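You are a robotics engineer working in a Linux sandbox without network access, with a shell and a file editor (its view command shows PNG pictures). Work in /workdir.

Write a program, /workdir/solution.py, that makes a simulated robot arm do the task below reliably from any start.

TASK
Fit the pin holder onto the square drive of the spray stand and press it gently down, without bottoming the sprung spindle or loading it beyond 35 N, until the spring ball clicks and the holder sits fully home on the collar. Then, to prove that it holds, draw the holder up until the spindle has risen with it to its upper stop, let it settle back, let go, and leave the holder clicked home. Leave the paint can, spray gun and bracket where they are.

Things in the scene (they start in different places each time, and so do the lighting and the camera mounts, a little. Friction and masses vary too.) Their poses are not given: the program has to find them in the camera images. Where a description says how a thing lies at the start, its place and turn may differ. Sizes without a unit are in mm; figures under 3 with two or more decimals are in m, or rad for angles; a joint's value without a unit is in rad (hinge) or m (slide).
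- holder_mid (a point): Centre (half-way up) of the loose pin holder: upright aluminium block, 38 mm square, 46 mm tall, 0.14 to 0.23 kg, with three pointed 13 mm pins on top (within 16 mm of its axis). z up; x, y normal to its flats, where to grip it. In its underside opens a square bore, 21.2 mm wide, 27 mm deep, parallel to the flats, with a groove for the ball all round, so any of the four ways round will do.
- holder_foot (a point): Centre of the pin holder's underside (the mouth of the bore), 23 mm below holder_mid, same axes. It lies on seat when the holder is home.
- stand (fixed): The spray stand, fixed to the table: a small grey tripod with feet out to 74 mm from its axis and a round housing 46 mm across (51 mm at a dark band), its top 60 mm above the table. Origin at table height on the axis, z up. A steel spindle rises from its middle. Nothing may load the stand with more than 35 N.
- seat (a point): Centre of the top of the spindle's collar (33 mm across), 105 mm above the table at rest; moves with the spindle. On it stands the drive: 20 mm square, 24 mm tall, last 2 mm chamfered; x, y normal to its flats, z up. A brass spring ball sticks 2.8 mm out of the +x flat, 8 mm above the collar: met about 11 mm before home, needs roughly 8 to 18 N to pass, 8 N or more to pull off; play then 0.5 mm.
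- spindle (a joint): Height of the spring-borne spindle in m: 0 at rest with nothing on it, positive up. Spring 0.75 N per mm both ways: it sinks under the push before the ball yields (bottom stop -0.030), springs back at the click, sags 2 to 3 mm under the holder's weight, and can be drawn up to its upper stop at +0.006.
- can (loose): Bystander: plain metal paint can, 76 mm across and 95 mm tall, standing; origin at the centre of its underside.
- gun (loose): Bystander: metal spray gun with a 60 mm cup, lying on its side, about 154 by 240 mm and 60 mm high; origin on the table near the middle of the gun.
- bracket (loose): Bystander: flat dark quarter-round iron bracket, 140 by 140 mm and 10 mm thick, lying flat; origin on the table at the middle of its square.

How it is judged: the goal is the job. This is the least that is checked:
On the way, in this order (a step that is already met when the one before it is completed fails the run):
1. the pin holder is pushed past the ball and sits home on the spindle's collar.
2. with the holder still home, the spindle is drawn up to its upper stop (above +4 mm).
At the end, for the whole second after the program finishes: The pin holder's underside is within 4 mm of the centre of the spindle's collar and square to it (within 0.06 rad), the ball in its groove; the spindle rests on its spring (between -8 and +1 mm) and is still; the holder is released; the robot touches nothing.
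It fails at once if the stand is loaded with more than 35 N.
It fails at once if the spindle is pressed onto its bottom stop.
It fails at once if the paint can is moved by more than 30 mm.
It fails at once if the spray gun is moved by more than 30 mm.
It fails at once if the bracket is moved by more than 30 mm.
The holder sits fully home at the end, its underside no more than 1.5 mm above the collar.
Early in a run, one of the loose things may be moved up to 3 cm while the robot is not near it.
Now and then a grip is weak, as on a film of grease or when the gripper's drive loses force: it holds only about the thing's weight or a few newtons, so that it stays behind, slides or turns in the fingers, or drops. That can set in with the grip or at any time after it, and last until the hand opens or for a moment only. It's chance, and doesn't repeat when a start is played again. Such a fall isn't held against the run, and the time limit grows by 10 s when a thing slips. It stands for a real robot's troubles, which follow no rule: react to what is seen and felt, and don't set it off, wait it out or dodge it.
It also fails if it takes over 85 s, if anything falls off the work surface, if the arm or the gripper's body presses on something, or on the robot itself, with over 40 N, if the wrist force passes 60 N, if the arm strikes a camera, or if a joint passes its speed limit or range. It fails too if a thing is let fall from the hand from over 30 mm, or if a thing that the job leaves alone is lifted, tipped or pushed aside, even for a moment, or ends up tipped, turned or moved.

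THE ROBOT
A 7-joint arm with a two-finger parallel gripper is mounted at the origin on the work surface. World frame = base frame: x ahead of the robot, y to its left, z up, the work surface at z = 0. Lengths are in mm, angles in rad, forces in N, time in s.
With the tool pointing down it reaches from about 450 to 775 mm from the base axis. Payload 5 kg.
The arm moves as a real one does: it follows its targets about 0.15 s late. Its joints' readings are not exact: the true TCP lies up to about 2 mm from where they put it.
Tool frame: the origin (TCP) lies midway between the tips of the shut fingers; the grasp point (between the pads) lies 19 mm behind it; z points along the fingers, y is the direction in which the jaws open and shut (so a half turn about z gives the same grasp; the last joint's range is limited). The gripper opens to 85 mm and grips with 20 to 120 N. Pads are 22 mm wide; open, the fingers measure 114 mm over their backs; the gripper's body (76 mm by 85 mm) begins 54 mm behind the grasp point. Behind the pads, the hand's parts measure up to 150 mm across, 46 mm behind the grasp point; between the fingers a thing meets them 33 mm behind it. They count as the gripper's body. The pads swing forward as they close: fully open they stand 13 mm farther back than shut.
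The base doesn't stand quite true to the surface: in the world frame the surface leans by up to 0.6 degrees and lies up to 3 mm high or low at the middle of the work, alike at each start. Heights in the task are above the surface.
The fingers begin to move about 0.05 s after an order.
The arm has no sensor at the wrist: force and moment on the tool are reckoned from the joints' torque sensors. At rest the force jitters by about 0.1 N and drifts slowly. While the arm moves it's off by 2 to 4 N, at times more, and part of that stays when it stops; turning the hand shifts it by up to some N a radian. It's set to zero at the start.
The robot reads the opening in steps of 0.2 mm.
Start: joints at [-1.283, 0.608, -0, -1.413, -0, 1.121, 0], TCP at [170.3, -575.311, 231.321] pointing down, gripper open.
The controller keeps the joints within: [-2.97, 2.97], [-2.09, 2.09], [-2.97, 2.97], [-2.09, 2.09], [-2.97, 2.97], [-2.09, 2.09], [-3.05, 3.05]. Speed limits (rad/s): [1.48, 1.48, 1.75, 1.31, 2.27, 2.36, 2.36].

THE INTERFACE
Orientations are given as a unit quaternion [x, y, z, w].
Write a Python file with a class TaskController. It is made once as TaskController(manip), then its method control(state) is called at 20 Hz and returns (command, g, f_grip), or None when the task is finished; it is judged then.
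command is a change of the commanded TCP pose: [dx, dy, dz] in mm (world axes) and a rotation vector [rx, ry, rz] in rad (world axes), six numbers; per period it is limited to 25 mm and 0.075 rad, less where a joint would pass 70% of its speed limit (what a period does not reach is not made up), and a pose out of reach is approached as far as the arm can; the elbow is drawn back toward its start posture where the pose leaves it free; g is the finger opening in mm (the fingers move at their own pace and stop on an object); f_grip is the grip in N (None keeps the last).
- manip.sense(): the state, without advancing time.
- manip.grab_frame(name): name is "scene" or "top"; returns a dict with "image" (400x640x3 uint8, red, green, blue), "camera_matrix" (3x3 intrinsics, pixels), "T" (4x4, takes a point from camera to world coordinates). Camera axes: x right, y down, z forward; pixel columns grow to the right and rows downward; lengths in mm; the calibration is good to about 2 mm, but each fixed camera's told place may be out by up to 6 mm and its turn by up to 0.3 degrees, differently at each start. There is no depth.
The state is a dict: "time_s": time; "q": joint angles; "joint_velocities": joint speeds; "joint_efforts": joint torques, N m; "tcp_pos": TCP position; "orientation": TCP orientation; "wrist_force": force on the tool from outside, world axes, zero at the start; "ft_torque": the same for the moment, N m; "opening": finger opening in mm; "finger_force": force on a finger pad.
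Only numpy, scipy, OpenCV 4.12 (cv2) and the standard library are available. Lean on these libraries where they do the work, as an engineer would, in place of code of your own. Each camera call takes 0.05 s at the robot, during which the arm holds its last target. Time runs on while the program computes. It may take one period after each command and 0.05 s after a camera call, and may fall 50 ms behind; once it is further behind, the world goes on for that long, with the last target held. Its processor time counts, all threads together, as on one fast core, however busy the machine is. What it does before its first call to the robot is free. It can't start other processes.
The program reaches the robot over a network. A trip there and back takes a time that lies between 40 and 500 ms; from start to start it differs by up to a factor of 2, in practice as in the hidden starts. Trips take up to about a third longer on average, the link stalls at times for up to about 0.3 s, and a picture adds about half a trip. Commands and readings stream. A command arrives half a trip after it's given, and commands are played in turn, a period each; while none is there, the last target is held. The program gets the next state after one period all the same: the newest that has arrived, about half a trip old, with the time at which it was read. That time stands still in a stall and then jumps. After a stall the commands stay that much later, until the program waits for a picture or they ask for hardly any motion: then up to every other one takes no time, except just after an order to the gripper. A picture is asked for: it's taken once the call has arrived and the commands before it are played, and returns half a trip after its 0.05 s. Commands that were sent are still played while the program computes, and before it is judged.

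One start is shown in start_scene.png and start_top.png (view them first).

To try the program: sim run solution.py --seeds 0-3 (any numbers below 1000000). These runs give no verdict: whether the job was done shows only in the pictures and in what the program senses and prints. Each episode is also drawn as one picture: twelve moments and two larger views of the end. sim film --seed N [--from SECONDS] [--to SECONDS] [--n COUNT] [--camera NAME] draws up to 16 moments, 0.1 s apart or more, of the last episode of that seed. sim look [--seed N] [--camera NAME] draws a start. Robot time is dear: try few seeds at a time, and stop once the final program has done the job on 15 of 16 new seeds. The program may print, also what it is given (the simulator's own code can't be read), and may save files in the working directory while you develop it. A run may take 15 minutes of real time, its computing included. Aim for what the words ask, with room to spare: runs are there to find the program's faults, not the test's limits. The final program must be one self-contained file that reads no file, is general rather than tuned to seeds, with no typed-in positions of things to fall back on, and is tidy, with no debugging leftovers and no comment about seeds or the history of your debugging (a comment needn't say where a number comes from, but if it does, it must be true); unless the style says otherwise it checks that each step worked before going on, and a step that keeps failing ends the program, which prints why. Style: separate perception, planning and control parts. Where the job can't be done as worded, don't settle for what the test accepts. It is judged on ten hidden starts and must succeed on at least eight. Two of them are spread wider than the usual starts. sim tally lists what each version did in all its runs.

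View /workdir/start_scene.png

View /workdir/start_top.png

```bash
cd /workdir; ls -la; sim --help; sim run --help; sim look --help; sim film --help; nproc; python3 -V
```

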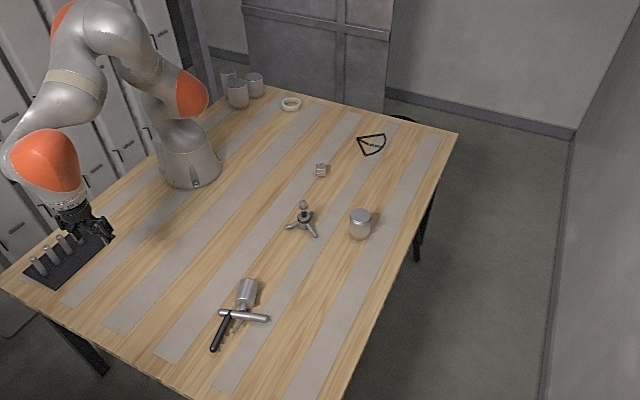

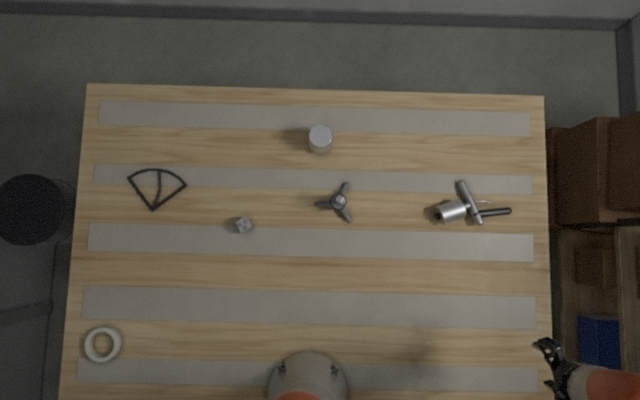

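```text
total 688
drwxr-xr-x  3 agent agent   4096 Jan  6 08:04 .
drwxr-xr-x 23 root  root    4096 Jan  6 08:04 ..
drwxr-xr-x  2 agent agent   4096 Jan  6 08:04 pics
-rw-r--r--  1 agent agent 375092 Jan  1  1970 start_scene.png
-rw-r--r--  1 agent agent 314604 Jan  1  1970 start_top.png
usage: sim [-h] {run,look,film,tally} ...

positional arguments:
  {run,look,film,tally}

options:
  -h, --help            show this help message and exit
usage: sim run [-h] [--seeds SEEDS] [--film] program

positional arguments:
  program

options:
  -h, --help     show this help message and exit
  --seeds SEEDS
  --film
usage: sim look [-h] [--seed SEED] [--camera CAMERA]

options:
  -h, --help       show this help message and exit
  --seed SEED
  --camera CAMERA
usage: sim film [-h] [--seed SEED] [--from START] [--to STOP] [--n N]
                [--camera CAMERA]

options:
  -h, --help       show this help message and exit
  --seed SEED
  --from START
  --to STOP
  --n N
  --camera CAMERA
4
Python 3.13.15
```

```bash
cd /workdir; sim look --seed 1; sim look --seed 2 --camera top; sim tally; ls -la pics; python3 -c "
import cv2
a=cv2.imread('start_top.png');b=cv2.imread('start_scene.png')
import numpy as np
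x=cv2.resize(a[170:250,220:370],None,fx=8,fy=8,interpolation=cv2.INTER_CUBIC)
y=cv2.resize(b[150:250,240:390],None,fx=8,fy=8,interpolation=cv2.INTER_CUBIC)
cv2.imwrite('z.png',np.vstack([x,y]))"; pip list 2>/dev/null
```

View /workdir/z.png

```text
picture: /workdir/pics/look_1.png
picture: /workdir/pics/look_2.png
no runs yet
total 688
drwxr-xr-x 2 agent agent   4096 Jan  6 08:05 .
drwxr-xr-x 3 agent agent   4096 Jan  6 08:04 ..
-rw-r--r-- 1 agent agent 388765 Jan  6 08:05 look_1.png
-rw-r--r-- 1 agent agent 306758 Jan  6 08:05 look_2.png
```

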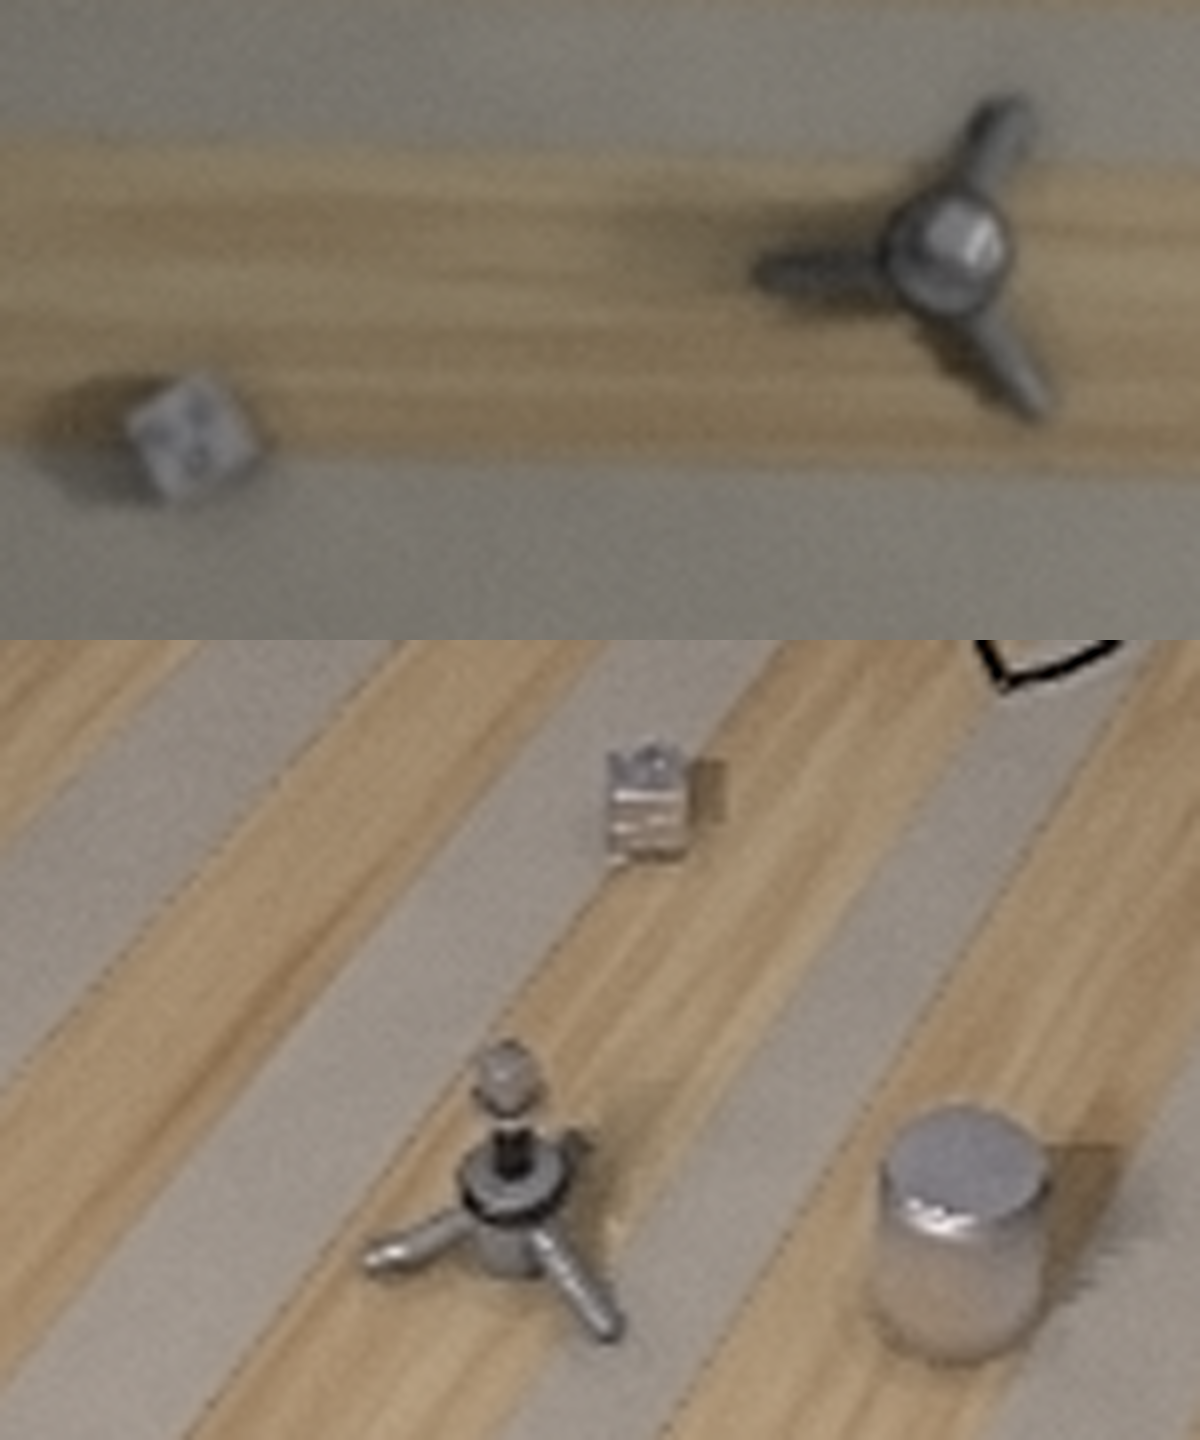

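```bash
cd /workdir; mkdir -p data; cat > grab.py <<'E'
import numpy as np, time, pickle, os
class TaskController:
    def __init__(s,m):
        s.m=m; s.n=0
    def control(s,st):
        fr={'top':[],'scene':[]}
        ts=[st['time_s']]
        for i in range(2):
            for c in fr:
                fr[c].append(s.m.grab_frame(c)); ts.append(s.m.sense()['time_s'])
        print(np.round(ts,3))
        np.set_printoptions(precision=4,suppress=True)
        print(fr['top'][0]['T'][:3,3],fr['scene'][0]['T'][:3,3])
        n=len(os.listdir('/workdir/data'))
        if n==0: print(st, {c:{k:v for k,v in fr[c][0].items() if k!='image'} for c in fr})
        name='/workdir/data/g_%d.pkl'%int(abs(fr['top'][0]['T'][0,3])*1000)
        print(name)
        pickle.dump(fr,open(name,'wb'))
        return None
E
time sim run grab.py --seeds 0-3; ls data pics
```

```text
seed 0: ran (2.86 s)
  peaks (forces smoothed over 0.04 s; joint_speed as a share of its limit): {'wrist_N': 0.03, 'joint_speed': 0.0}
  printed:
    [0.    0.267 0.675 1.067 1.45 ]
    [ 451.9046  -10.6142 1253.0864] [1088.6216 -954.8101 1190.3105]
    /workdir/data/g_451904.pkl
seed 1: ran (2.44 s)
  peaks (forces smoothed over 0.04 s; joint_speed as a share of its limit): {'wrist_N': 0.03, 'joint_speed': 0.0}
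  printed:
    [0.    0.2   0.475 0.767 1.067]
    [ 433.6655   -0.2966 1274.8992] [1091.5601 -978.5882 1153.542 ]
    {'time_s': 0.0, 'q': array([-1.283 ,  0.6078,  0.    , -1.4132,  0.    ,  1.1206, -0.    ]), 'joint_velocities': array([-0.001 , -0.0004,  0.0012,  0.0005,  0.0004,  0.0001,  0.0006]), 'joint_efforts': array([  0.4142, -58.2368,  -0.1949,  23.9112,  -0.5939,   0.0248,
             0.038 ]), 'tcp_pos': array([ 170.3048, -575.2907,  231.303 ]), 'orientation': array([ 0.8012, -0.5984, -0.    , -0.    ]), 'wrist_force': array([0., 0., 0.]), 'ft_torque': array([ 0.0037, -0.0084,  0.0025]), 'finger_force': 0.0, 'opening': 85.31000000000002} {'top': {'camera_matrix': array([[394.7525,   0.    , 319.469 ],
           [  0.    , 394.7525, 197.3445],
           [  0.    ,   0.    ,   1.    ]]), 'T': array([[  -0.0203,   -0.9907,    0.1345,  433.6655],
           [  -0.9998,    0.0201,   -0.0032,   -0.2966],
           [   0.0005,   -0.1346,   -0.9909, 1274.8992],
           [   0.    ,    0.    ,    0.    ,    1.    ]])}, 'scene': {'camera_matrix': array([[418.4202,   0.    , 320.183 ],
           [  0.    , 418.4202, 200.4391],
           [  0.    ,   0.    ,   1.    ]]), 'T': array([[   0.8906,    0.3156,   -0.3274, 1091.5601],
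           [   0.4548,   -0.6215,    0.6379, -978.5882],
           [  -0.0022,   -0.717 ,   -0.6971, 1153.542 ],
           [   0.    ,    0.    ,    0.    ,    1.    ]])}}
    /workdir/data/g_433665.pkl
seed 2: ran (2.51 s)
  peaks (forces smoothed over 0.04 s; joint_speed as a share of its limit): {'wrist_N': 0.03, 'joint_speed': 0.0}
  printed:
    [0.    0.208 0.525 0.825 1.125]
    [ 444.9811   16.1979 1281.6492] [1107.2223 -947.3108 1175.003 ]
    /workdir/data/g_444981.pkl
seed 3: ran (2.7 s)
  peaks (forces smoothed over 0.04 s; joint_speed as a share of its limit): {'wrist_N': 0.03, 'joint_speed': 0.0}
  printed:
    [0.    0.25  0.583 0.933 1.3  ]
    [ 459.0527    0.1952 1280.2835] [1107.0606 -964.1321 1177.2496]
    /workdir/data/g_459052.pkl
4 run
data:
g_433665.pkl
g_444981.pkl
g_451904.pkl
g_459052.pkl

pics:
look_1.png
look_2.png

real	0m5.519s
user	0m0.034s
sys	0m0.008s
```

```bash
cd /workdir; sim run grab.py --seeds 4-15 | grep -v peaks | grep -v printed; cat > mont.py <<'E'
import pickle,glob,cv2,numpy as np
fs=sorted(glob.glob('data/g_*.pkl'))
for c in ['top','scene']:
    ims=[pickle.load(open(f,'rb'))[c][0]['image'][...,::-1] for f in fs[:16]]
    if c=='top': ims=[i[60:330,60:580] for i in ims]
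    else: ims=[i[80:400,100:500] for i in ims]
    cv2.imwrite('m_%s.png'%c,np.vstack([np.hstack(ims[i:i+4]) for i in range(0,16,4)]))
E
python3 mont.py
```

View /workdir/m_top.png

View /workdir/m_scene.png

```text
seed 4: ran (2.3 s)
    [0.    0.167 0.433 0.683 0.933]
    [ 436.2214  -12.6208 1275.9872] [1103.7298 -939.1408 1177.278 ]
    /workdir/data/g_436221.pkl
seed 5: ran (2.5 s)
    [0.    0.217 0.525 0.808 1.117]
    [ 445.3614   10.9177 1264.5393] [1094.9712 -967.7703 1177.6846]
    /workdir/data/g_445361.pkl
seed 6: ran (2.82 s)
    [0.    0.242 0.575 0.908 1.425]
    [ 472.252   -15.0271 1266.7619] [1090.5147 -962.3594 1183.329 ]
    /workdir/data/g_472251.pkl
seed 7: ran (2.26 s)
    [0.    0.175 0.408 0.65  0.883]
    [ 432.6375   -9.2022 1257.6913] [1080.6775 -970.3723 1152.5316]
    /workdir/data/g_432637.pkl
seed 8: ran (2.6 s)
    [0.    0.225 0.583 0.883 1.208]
    [ 464.9549    8.1466 1271.0248] [1120.3327 -956.3994 1151.331 ]
    /workdir/data/g_464954.pkl
seed 9: ran (2.55 s)
    [0.    0.233 0.525 0.867 1.158]
    [ 444.949    -0.6618 1278.8592] [1095.9715 -947.862  1162.954 ]
    /workdir/data/g_444948.pkl
seed 10: ran (2.51 s)
    [0.    0.208 0.5   0.8   1.125]
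    [ 471.4931   -7.8048 1283.1403] [1092.021  -949.8705 1174.5855]
    /workdir/data/g_471493.pkl
seed 11: ran (2.66 s)
    [0.    0.25  0.592 0.925 1.267]
    [ 441.5868   -8.0916 1284.7678] [1083.251  -938.4351 1175.3343]
    /workdir/data/g_441586.pkl
seed 12: ran (2.89 s)
    [0.    0.267 0.675 1.067 1.483]
    [ 452.9734    8.4403 1266.3848] [1094.495  -949.2299 1186.5859]
    /workdir/data/g_452973.pkl
seed 13: ran (2.78 s)
    [0.    0.267 0.65  1.008 1.367]
    [ 469.6506   -3.1551 1280.2819] [1113.6079 -955.2659 1178.5652]
    /workdir/data/g_469650.pkl
seed 14: ran (2.75 s)
    [0.    0.258 0.642 0.975 1.342]
    [ 465.6857   -0.4129 1271.496 ] [1107.2465 -965.1195 1169.4084]
    /workdir/data/g_465685.pkl
seed 15: ran (2.81 s)
    [0.    0.267 0.667 1.025 1.4  ]
    [ 442.0061    3.9811 1279.4636] [1090.3784 -979.5896 1161.8992]
    /workdir/data/g_442006.pkl
12 run
```

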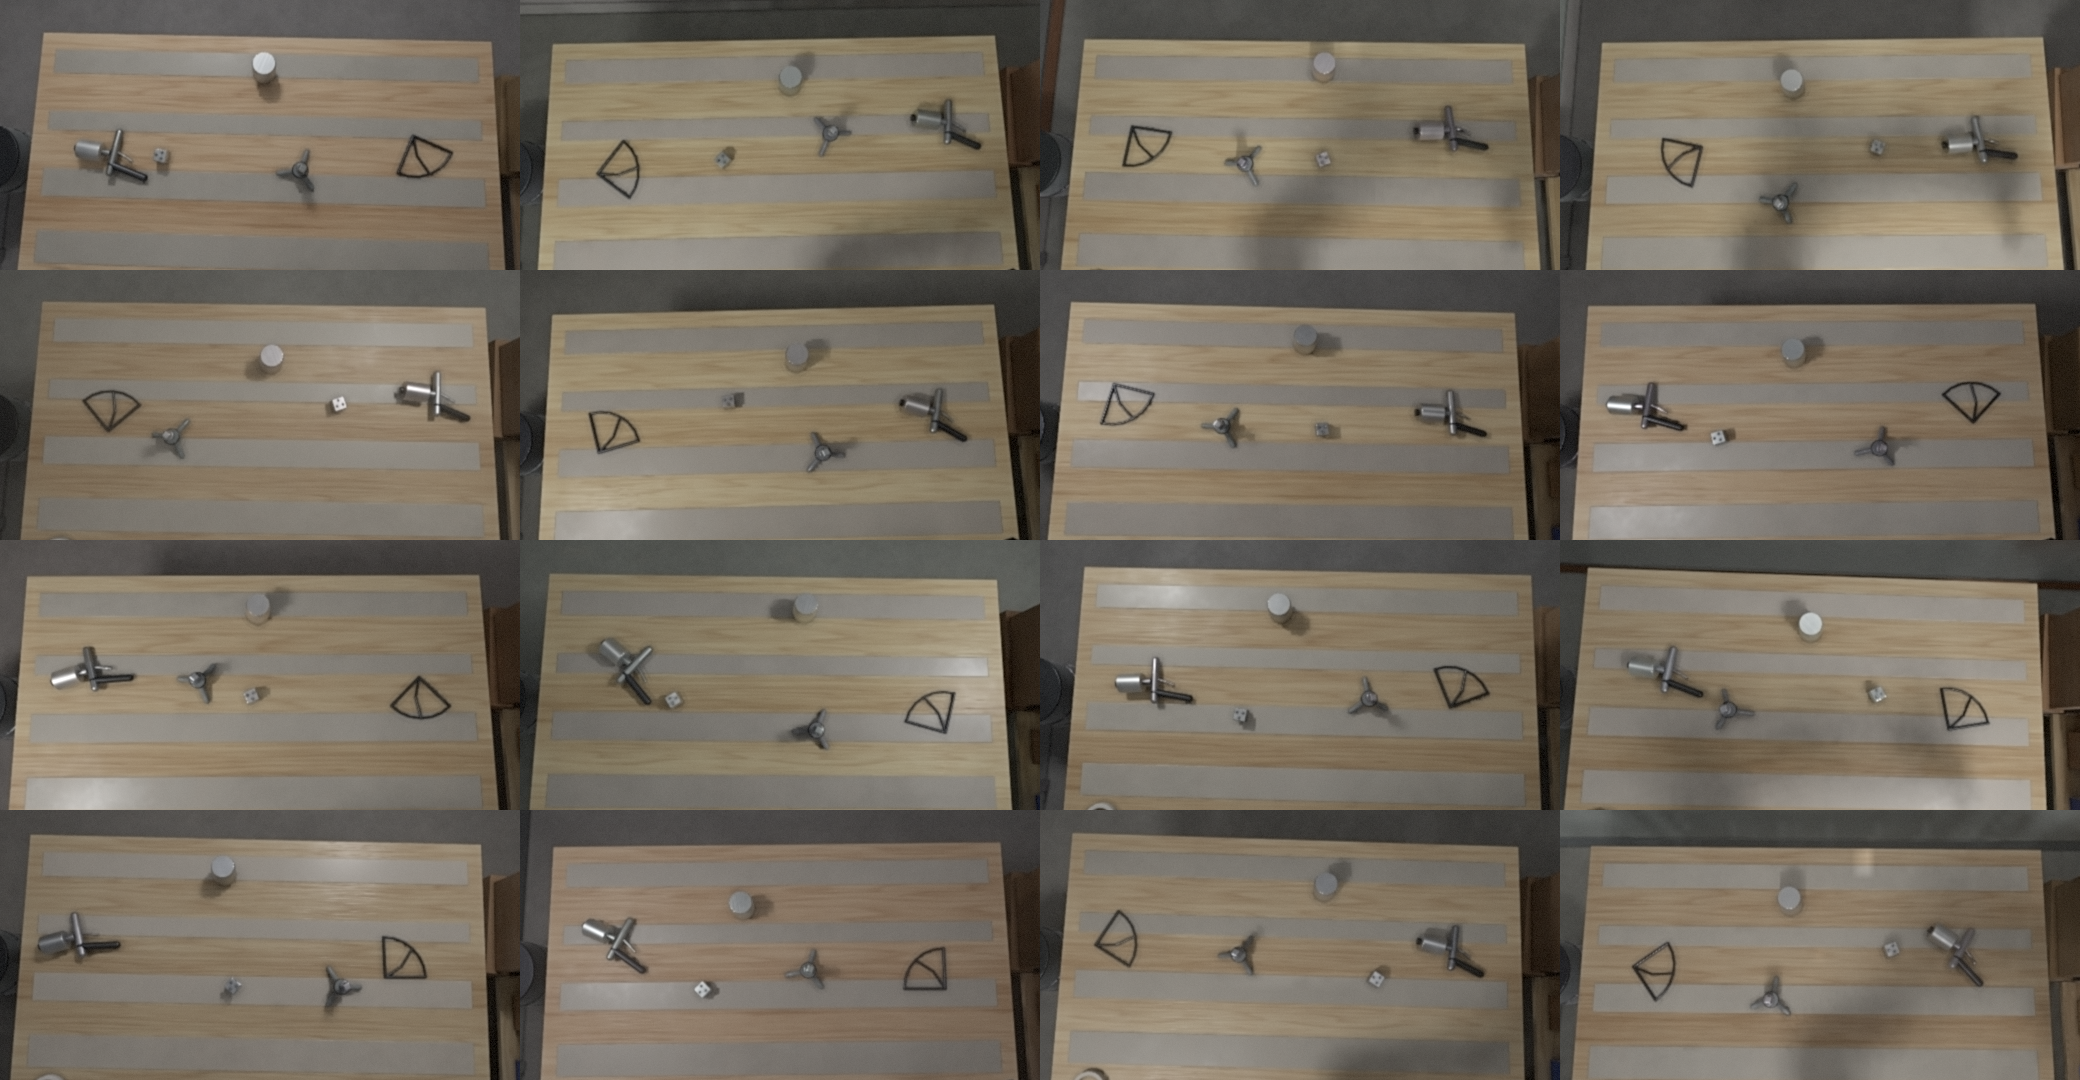

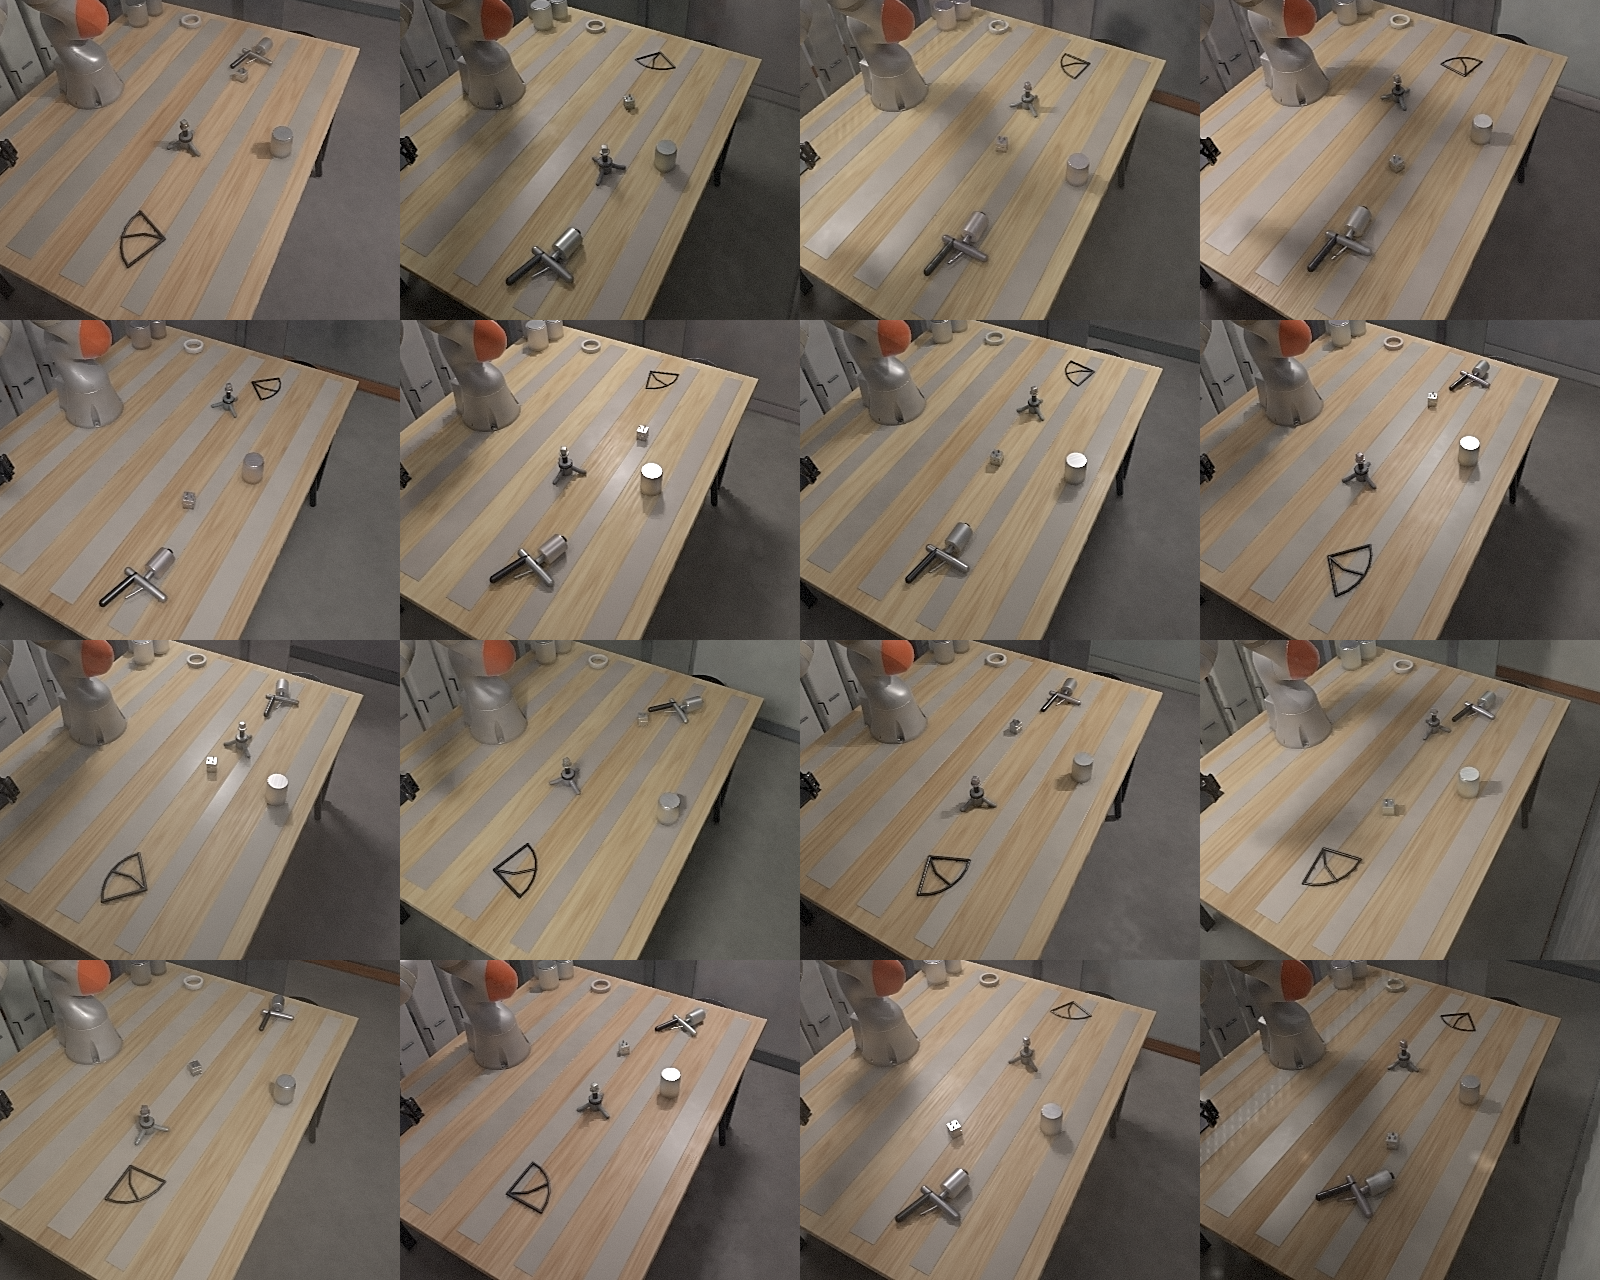

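```bash
cd /workdir; cat > common.py <<'E'
import pickle,glob,cv2,numpy as np
fs=sorted(glob.glob('data/g_*.pkl'))
D=[pickle.load(open(f,'rb')) for f in fs]
def proj(f,P):
    T=f['T'];c=(np.asarray(P,float)-T[:3,3])@T[:3,:3]
    u=c@f['camera_matrix'].T
    return u[...,:2]/u[...,2:]
def back(f,uv,z):
    T=f['T'];d=T[:3,:3]@np.linalg.solve(f['camera_matrix'],[uv[0],uv[1],1.])
    return T[:3,3]+d*(z-T[2,3])/d[2]
def avg(d,c): return np.mean([x['image'].astype(np.float32) for x in d[c]],0)
SP=[(300,174),(832,131),(1245,163),(1781,202),(171,436),(823,452),(1224,427),(1881,449),(199,680),(817,731),(1370,699),(1728,710),(339,987),(808,969),(1241,955),(1771,999)]
HP=[(161,156),(723,158),(1324,158),(1877,147),(339,404),(728,401),(1322,429),(1718,437),(251,695),(673,699),(1240,716),(1877,693),(232,987),(702,989),(1376,978),(1891,948)]
def loc(i,p): return (p[0]-520*(i%4)+60,p[1]-270*(i//4)+60)
S0=[back(D[i]['top'][0],loc(i,SP[i]),70) for i in range(16)]
H0=[back(D[i]['top'][0],loc(i,HP[i]),46) for i in range(16)]
def crop(im,uv,r,s):
    M=np.array([[1/s,0,uv[0]-r],[0,1/s,uv[1]-r]])
    return cv2.warpAffine(im,M,(2*r*s,2*r*s),flags=cv2.INTER_CUBIC|cv2.WARP_INVERSE_MAP)
def tile(ims,n): 
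    ims=list(ims)
    while len(ims)%n: ims.append(ims[0]*0)
    return np.clip(np.vstack([np.hstack(ims[i:i+n]) for i in range(0,len(ims),n)]),0,255).astype(np.uint8)[...,::-1]
E
python3 -c "
from common import *
print(np.round(np.c_[S0,H0]))
for nm,P,r,s in (('s',S0,28,6),('h',H0,16,8)):
  ims=[]
  for i in range(16):
    for c in ('top','scene'):
        ims.append(crop(avg(D[i],c),proj(D[i][c][0],P[i]),r,s)*1.3)
  cv2.imwrite('c_%s.png'%nm,tile(ims,6 if nm=='s' else 8))
for c in ('top','scene'): print([np.std(d[c][0]['image'].astype(float)-d[c][1]['image']).round(1) for d in D],[d[c][0]['camera_matrix'][0,0].round() for d in D])
"
```

View /workdir/c_s.png

View /workdir/c_h.png

```text
[[ 493. -117.   70.  537.  310.   46.]
 [ 614. -167.   70.  539.  173.   46.]
 [ 524.  171.   70.  545.  -72.   46.]
 [ 400.  123.   70.  569. -176.   46.]
 [ 496.  278.   70.  606. -241.   46.]
 [ 470. -139.   70.  638.  152.   46.]
 [ 540.  213.   70.  540.  -89.   46.]
 [ 463. -198.   70.  507.  298.   46.]
 [ 596.  165.   70.  552.    9.   46.]
 [ 437. -126.   70.  532.  315.   46.]
 [ 521. -209.   70.  460.  191.   46.]
 [ 492.  247.   70.  557. -208.   46.]
 [ 464. -257.   70.  457.   69.   46.]
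 [ 535.  -89.   70.  477.  241.   46.]
 [ 551.  161.   70.  492. -260.   46.]
 [ 448.  126.   70.  609. -241.   46.]]
[np.float64(2.5), np.float64(2.5), np.float64(2.4), np.float64(2.4), np.float64(2.5), np.float64(2.7), np.float64(2.6), np.float64(2.7), np.float64(2.5), np.float64(2.7), np.float64(2.7), np.float64(2.6), np.float64(2.7), np.float64(2.6), np.float64(2.7), np.float64(2.4)] [np.float64(395.0), np.float64(395.0), np.float64(395.0), np.float64(395.0), np.float64(395.0), np.float64(395.0), np.float64(395.0), np.float64(395.0), np.float64(395.0), np.float64(395.0), np.float64(395.0), np.float64(395.0), np.float64(395.0), np.float64(395.0), np.float64(395.0), np.float64(395.0)]
[np.float64(3.7), np.float64(4.1), np.float64(3.7), np.float64(3.6), np.float64(3.6), np.float64(3.8), np.float64(3.9), np.float64(3.8), np.float64(3.8), np.float64(3.5), np.float64(3.8), np.float64(3.4), np.float64(3.6), np.float64(3.7), np.float64(3.7), np.float64(4.1)] [np.float64(418.0), np.float64(418.0), np.float64(418.0), np.float64(418.0), np.float64(418.0), np.float64(418.0), np.float64(418.0), np.float64(418.0), np.float64(418.0), np.float64(418.0), np.float64(418.0), np.float64(418.0), np.float64(418.0), np.float64(418.0), np.float64(418.0), np.float64(418.0)]
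```

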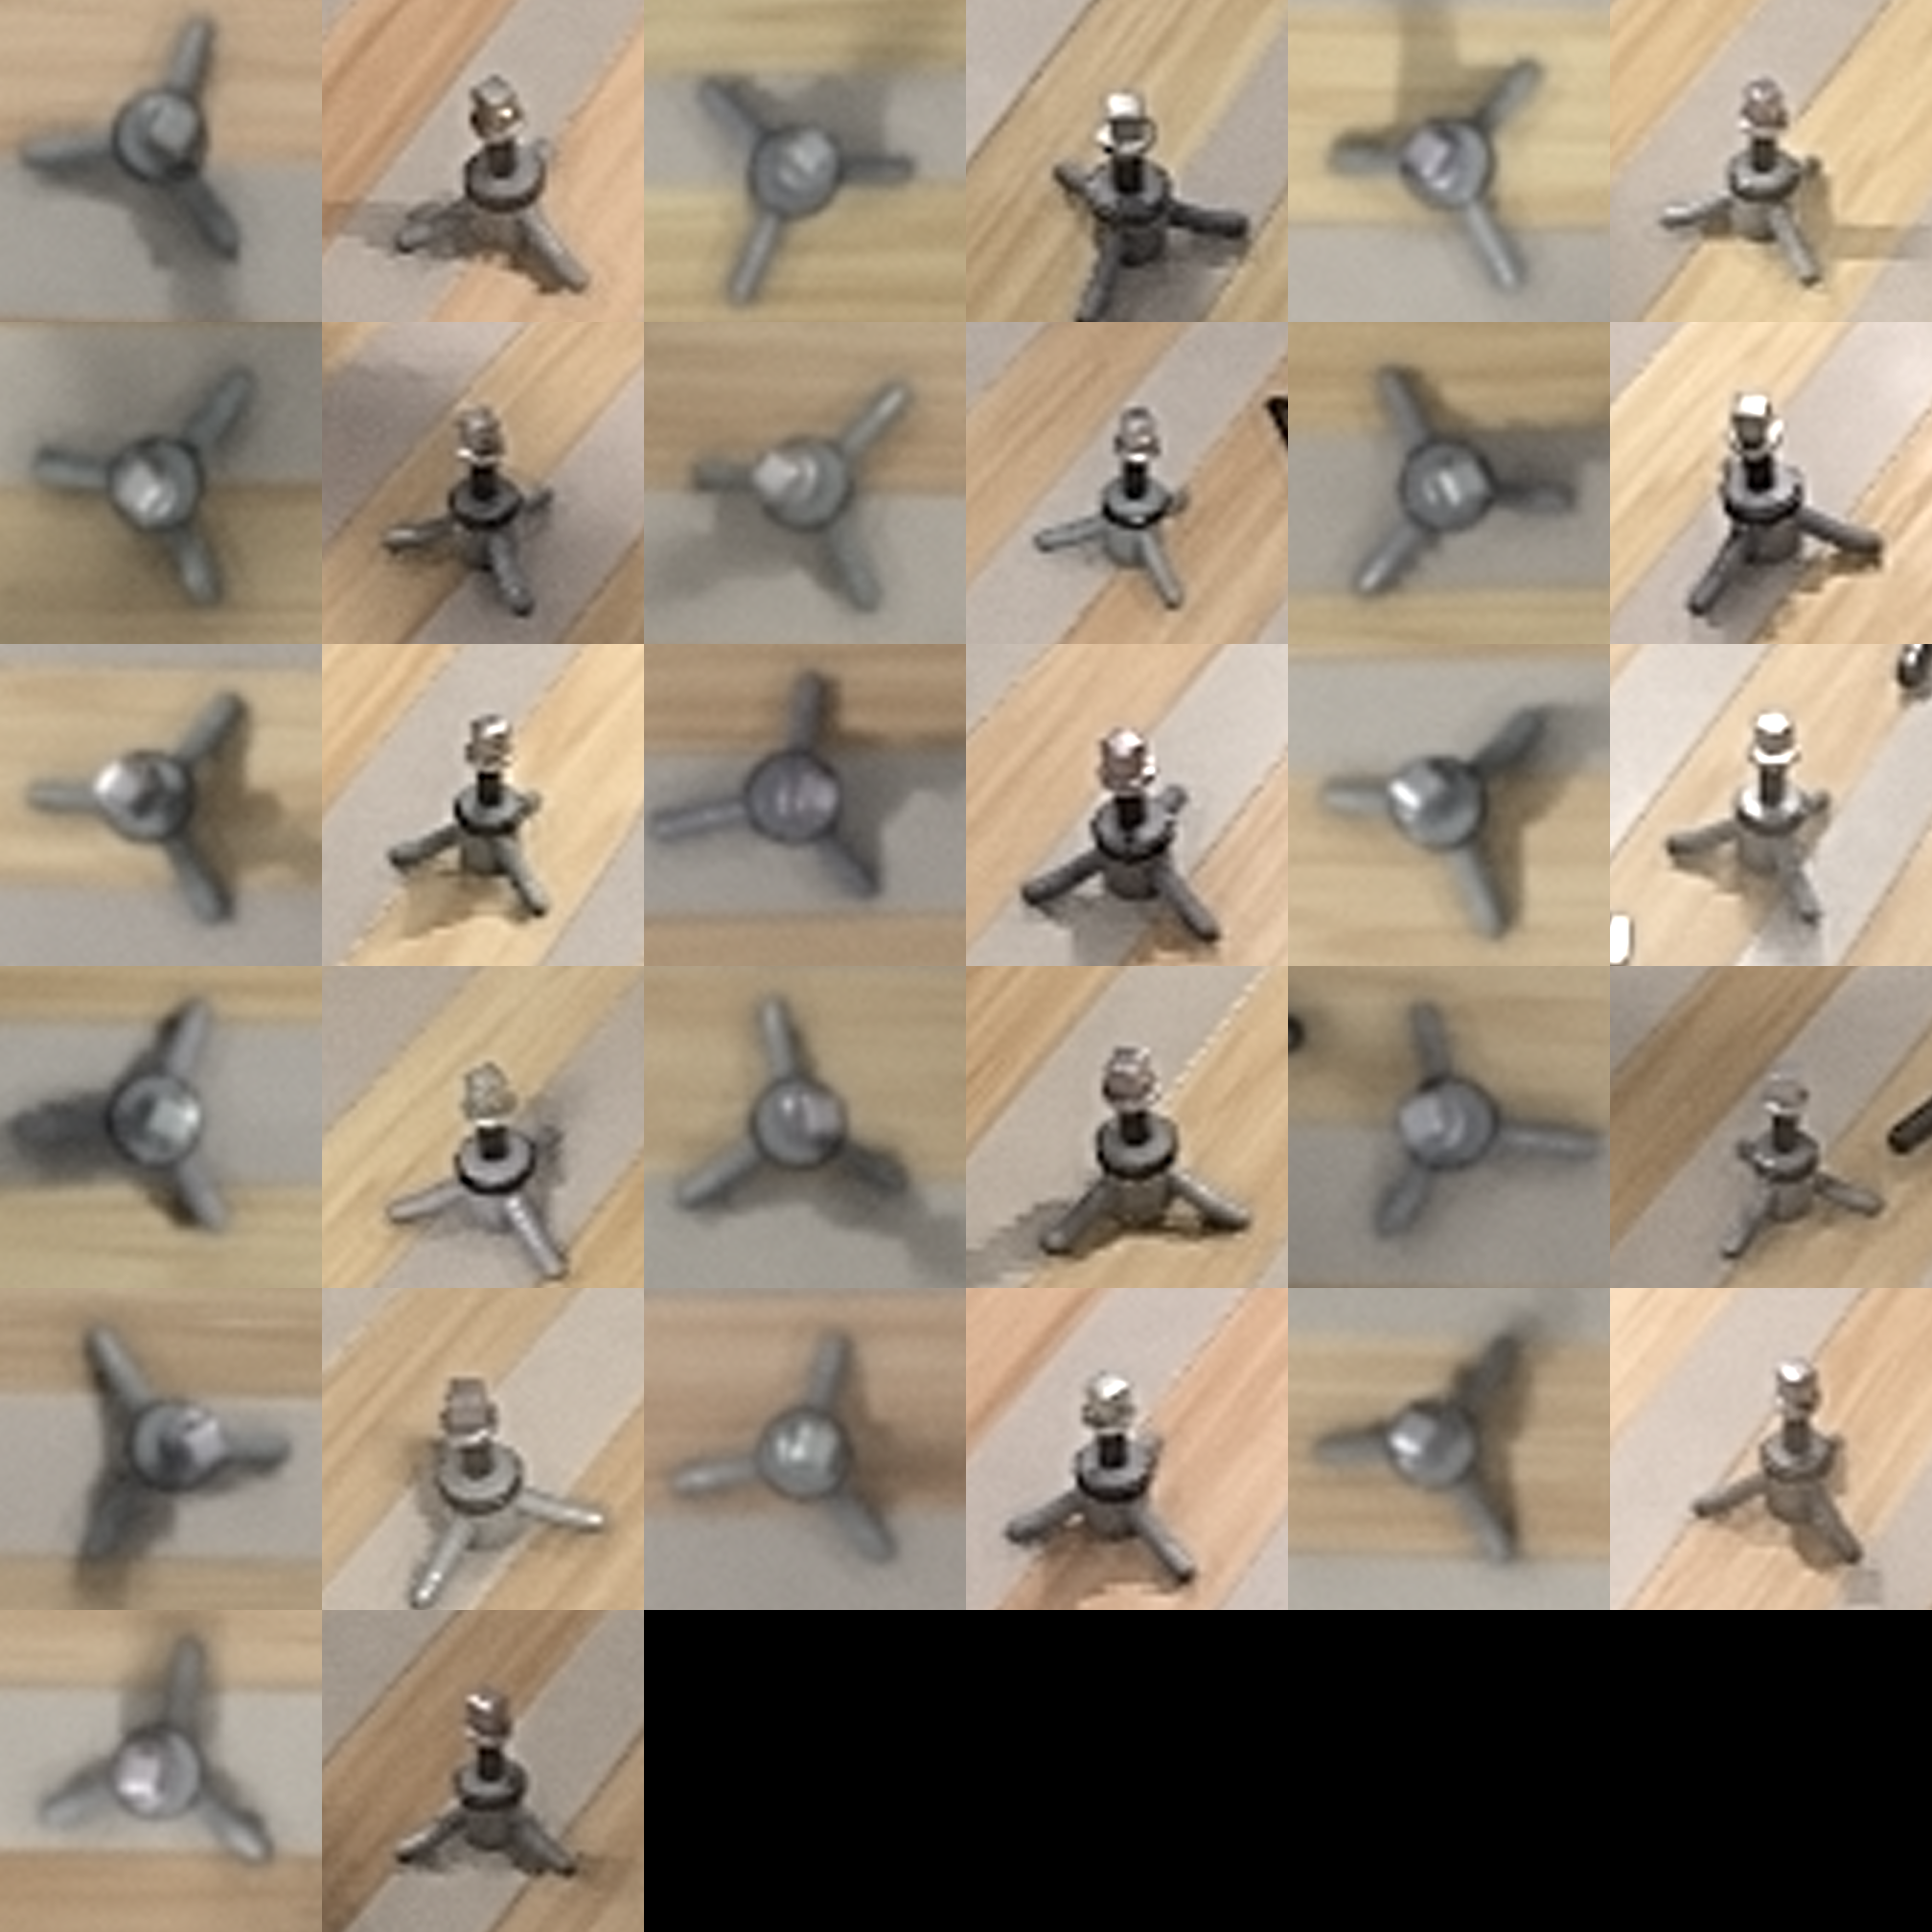

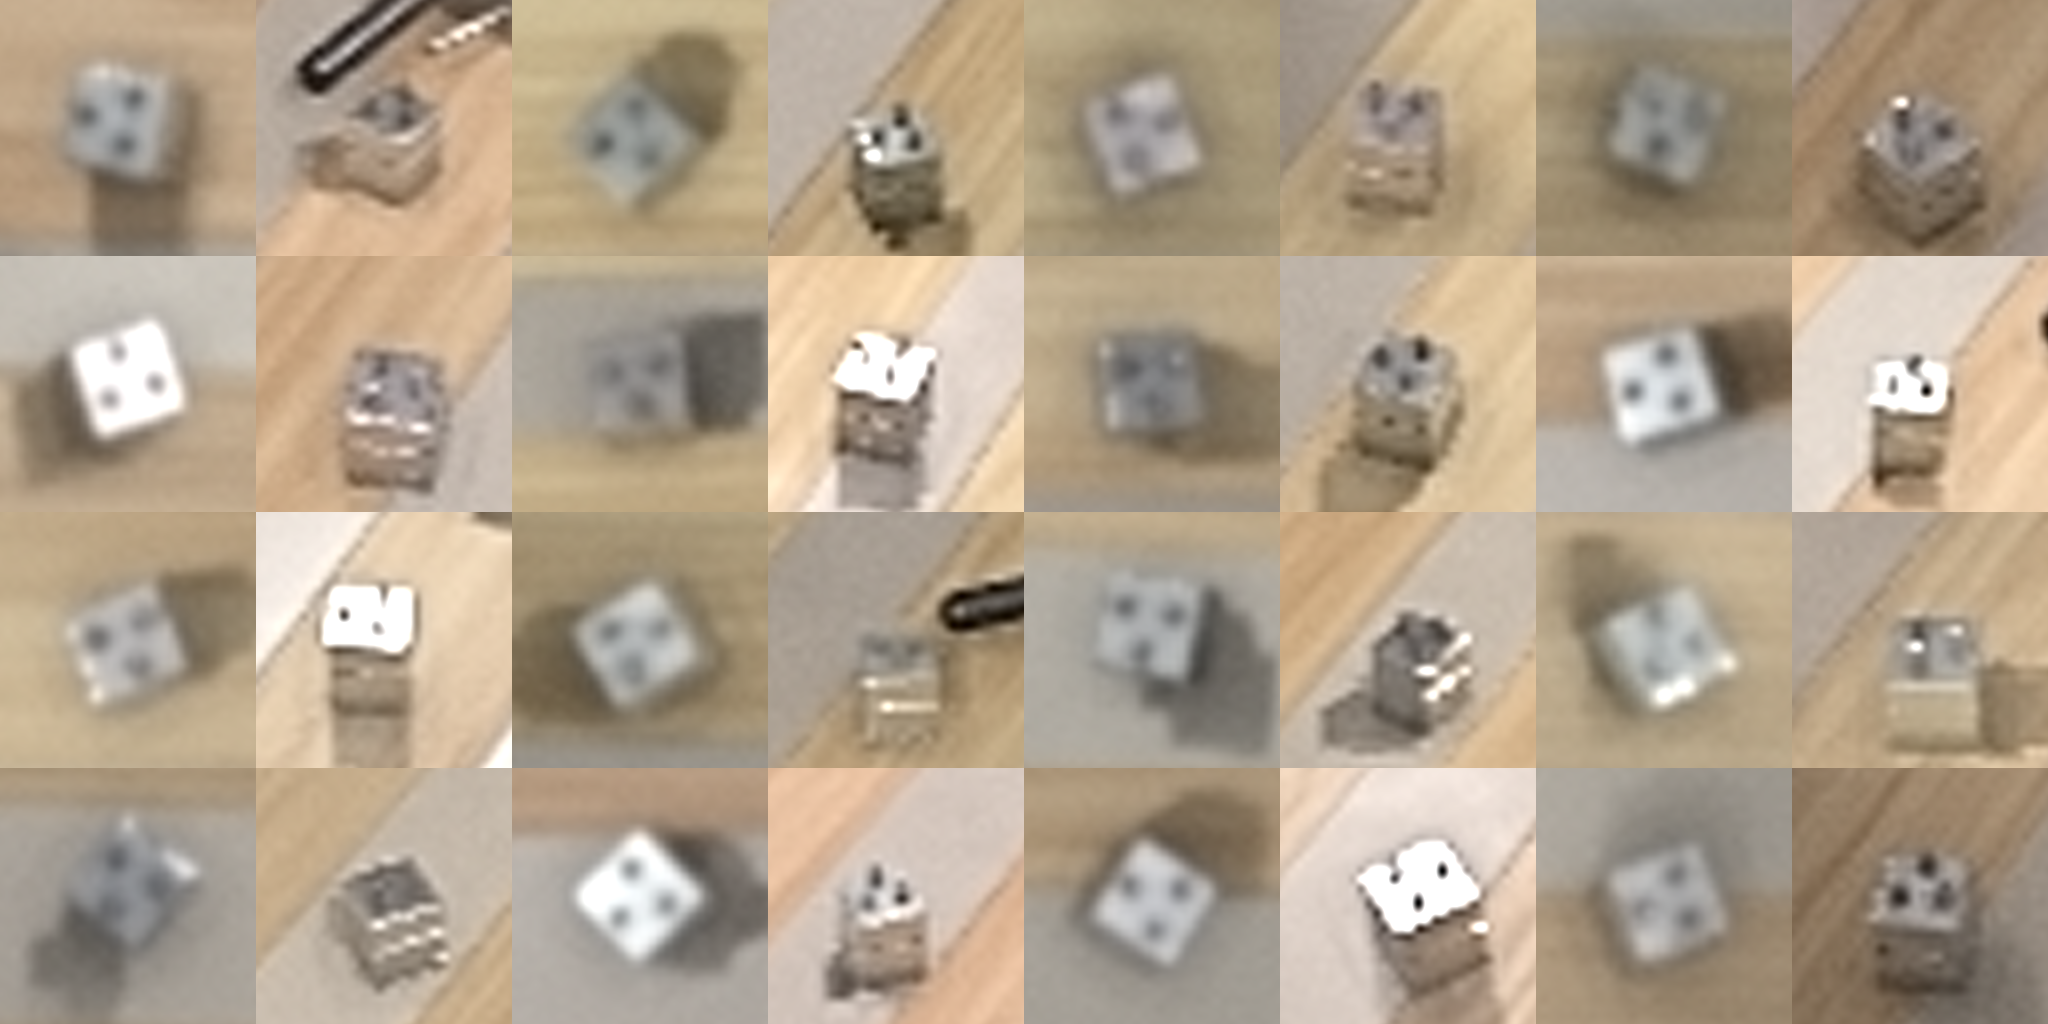

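```bash
cd /workdir; cat > fit1.py <<'E'
from common import *
from scipy import ndimage as ni, optimize as op
def grad(im):
    l=np.log(cv2.GaussianBlur(im,(0,0),0.6)+10)
    Y=l.mean(2); C=(l[...,0]-l[...,2])*2.
    f=np.dstack([Y,C]).astype(np.float32)
    return np.dstack([cv2.Sobel(f,-1,1,0)/8,cv2.Sobel(f,-1,0,1)/8])
def samp(G,uv): return np.stack([ni.map_coordinates(G[...,k],[uv[:,1],uv[:,0]],order=1) for k in range(4)],1)
def contour(f,x,y,a,g):
    r0,z0,r1,z1,w,zb=g
    C=f['T'][:3,3];P=[];Tn=[]
    for k in range(3):
        d=np.array([np.cos(a+k*2*np.pi/3),np.sin(a+k*2*np.pi/3),0])
        A=np.array([x,y,z0])+r0*d;B=np.array([x,y,z1])+r1*d
        t=(B-A)/np.linalg.norm(B-A); n=np.cross(t,A-C);n/=np.linalg.norm(n)
        for s in np.linspace(0,1,10):
            for sg in(-1,1): P.append(A+s*(B-A)+sg*w*n);Tn.append(t)
    for b in np.linspace(0,2*np.pi,32,endpoint=False):
        P.append([x+25.5*np.cos(b),y+25.5*np.sin(b),zb]);Tn.append([-np.sin(b),np.cos(b),0])
    P=np.array(P);Tn=np.array(Tn);u=proj(f,P);t=proj(f,P+Tn)-u;t/=np.linalg.norm(t,axis=1)[:,None]
    return u,np.c_[-t[:,1],t[:,0]]
def score(G,f,p,g):
    u,n=contour(f,*p,g);s=samp(G,u)
    e=np.hypot(s[:,0]*n[:,0]+s[:,2]*n[:,1],s[:,1]*n[:,0]+s[:,3]*n[:,1])
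    return np.mean(e/(e+.08))
Gs=[grad(avg(d,'top')) for d in D]
g=np.array([34,28,66,8,7,52.])
Ps=[]
for i in range(16):
    f=D[i]['top'][0]
    b=max((score(Gs[i],f,(S0[i][0]+dx,S0[i][1]+dy,a),g),S0[i][0]+dx,S0[i][1]+dy,a) for dx in(-4,0,4) for dy in (-4,0,4) for a in np.radians(np.arange(-60,60,5)))
    Ps.append(np.array(b[1:]))
for it in range(3):
    for i in range(16):
        p=Ps[i];Ps[i]=op.minimize(lambda p:-score(Gs[i],D[i]['top'][0],p,g),p,method='Nelder-Mead',options=dict(initial_simplex=p+np.r_[np.zeros((1,3)),np.diag([2,2,.04])],xatol=.005)).x
    r=op.minimize(lambda h:-sum(score(Gs[i],D[i]['top'][0],Ps[i],[34,h[0],66,h[1],h[2],h[3]]) for i in range(16)),g[[1,3,4,5]],method='Nelder-Mead',options=dict(xatol=.1,fatol=.01));g[[1,3,4,5]]=r.x;print(g,r.fun/16)
Ps=np.array(Ps);print(np.c_[Ps[:,:2],np.degrees(Ps[:,2])].round(1));np.save('Ps.npy',Ps)
def rect(im,f,p,z,R,s):
    a=np.arange(-R,R,s);v,u=np.meshgrid(-a,-a);c,sn=np.cos(p[2]),np.sin(p[2])
    W=np.dstack([p[0]+c*u-sn*v,p[1]+sn*u+c*v,u*0+z]);uv=proj(f,W).astype(np.float32)
    return cv2.remap(im,uv[...,0],uv[...,1],cv2.INTER_CUBIC)
ims=[rect(avg(D[i],'top'),D[i]['top'][0],Ps[i],128,30,.2) for i in range(16)]
ims=[(i-i.mean())/i.std()*45+128 for i in ims]
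ims.append(np.mean(ims,0))
ims.append(np.mean([rect(avg(D[i],'top'),D[i]['top'][0],Ps[i],15,90,.6) for i in range(16)],0)*1.5)
cv2.imwrite('z.png',tile(ims,6))
E
python3 fit1.py
```

View /workdir/z.png

```text
[34.         24.24423236 66.         11.28258705  7.02653563 50.87120241] -0.5441174964847603
[34.         23.33101674 66.         10.41017597  6.97497363 50.86256453] -0.5452106446304877
[34.         22.69039959 66.          9.15868466  6.94385814 50.75483448] -0.5453513637409454
[[ 503.2 -118.2  -16.9]
 [ 610.5 -160.    38. ]
 [ 523.1  175.9  -34.8]
 [ 400.6  130.5  -38.7]
 [ 499.9  279.2  -36.9]
 [ 468.9 -136.2   20.8]
 [ 546.8  225.9  -33.4]
 [ 463.6 -192.2  -16.9]
 [ 599.1  169.6  -34.1]
 [ 439.5 -119.7  -32.3]
 [ 525.7 -204.7    4.8]
 [ 490.9  251.4   21.3]
 [ 463.5 -253.2   23.8]
 [ 537.6  -91.5  -14.5]
 [ 556.5  167.2  -24.3]
 [ 452.   130.5  -14.7]]
```

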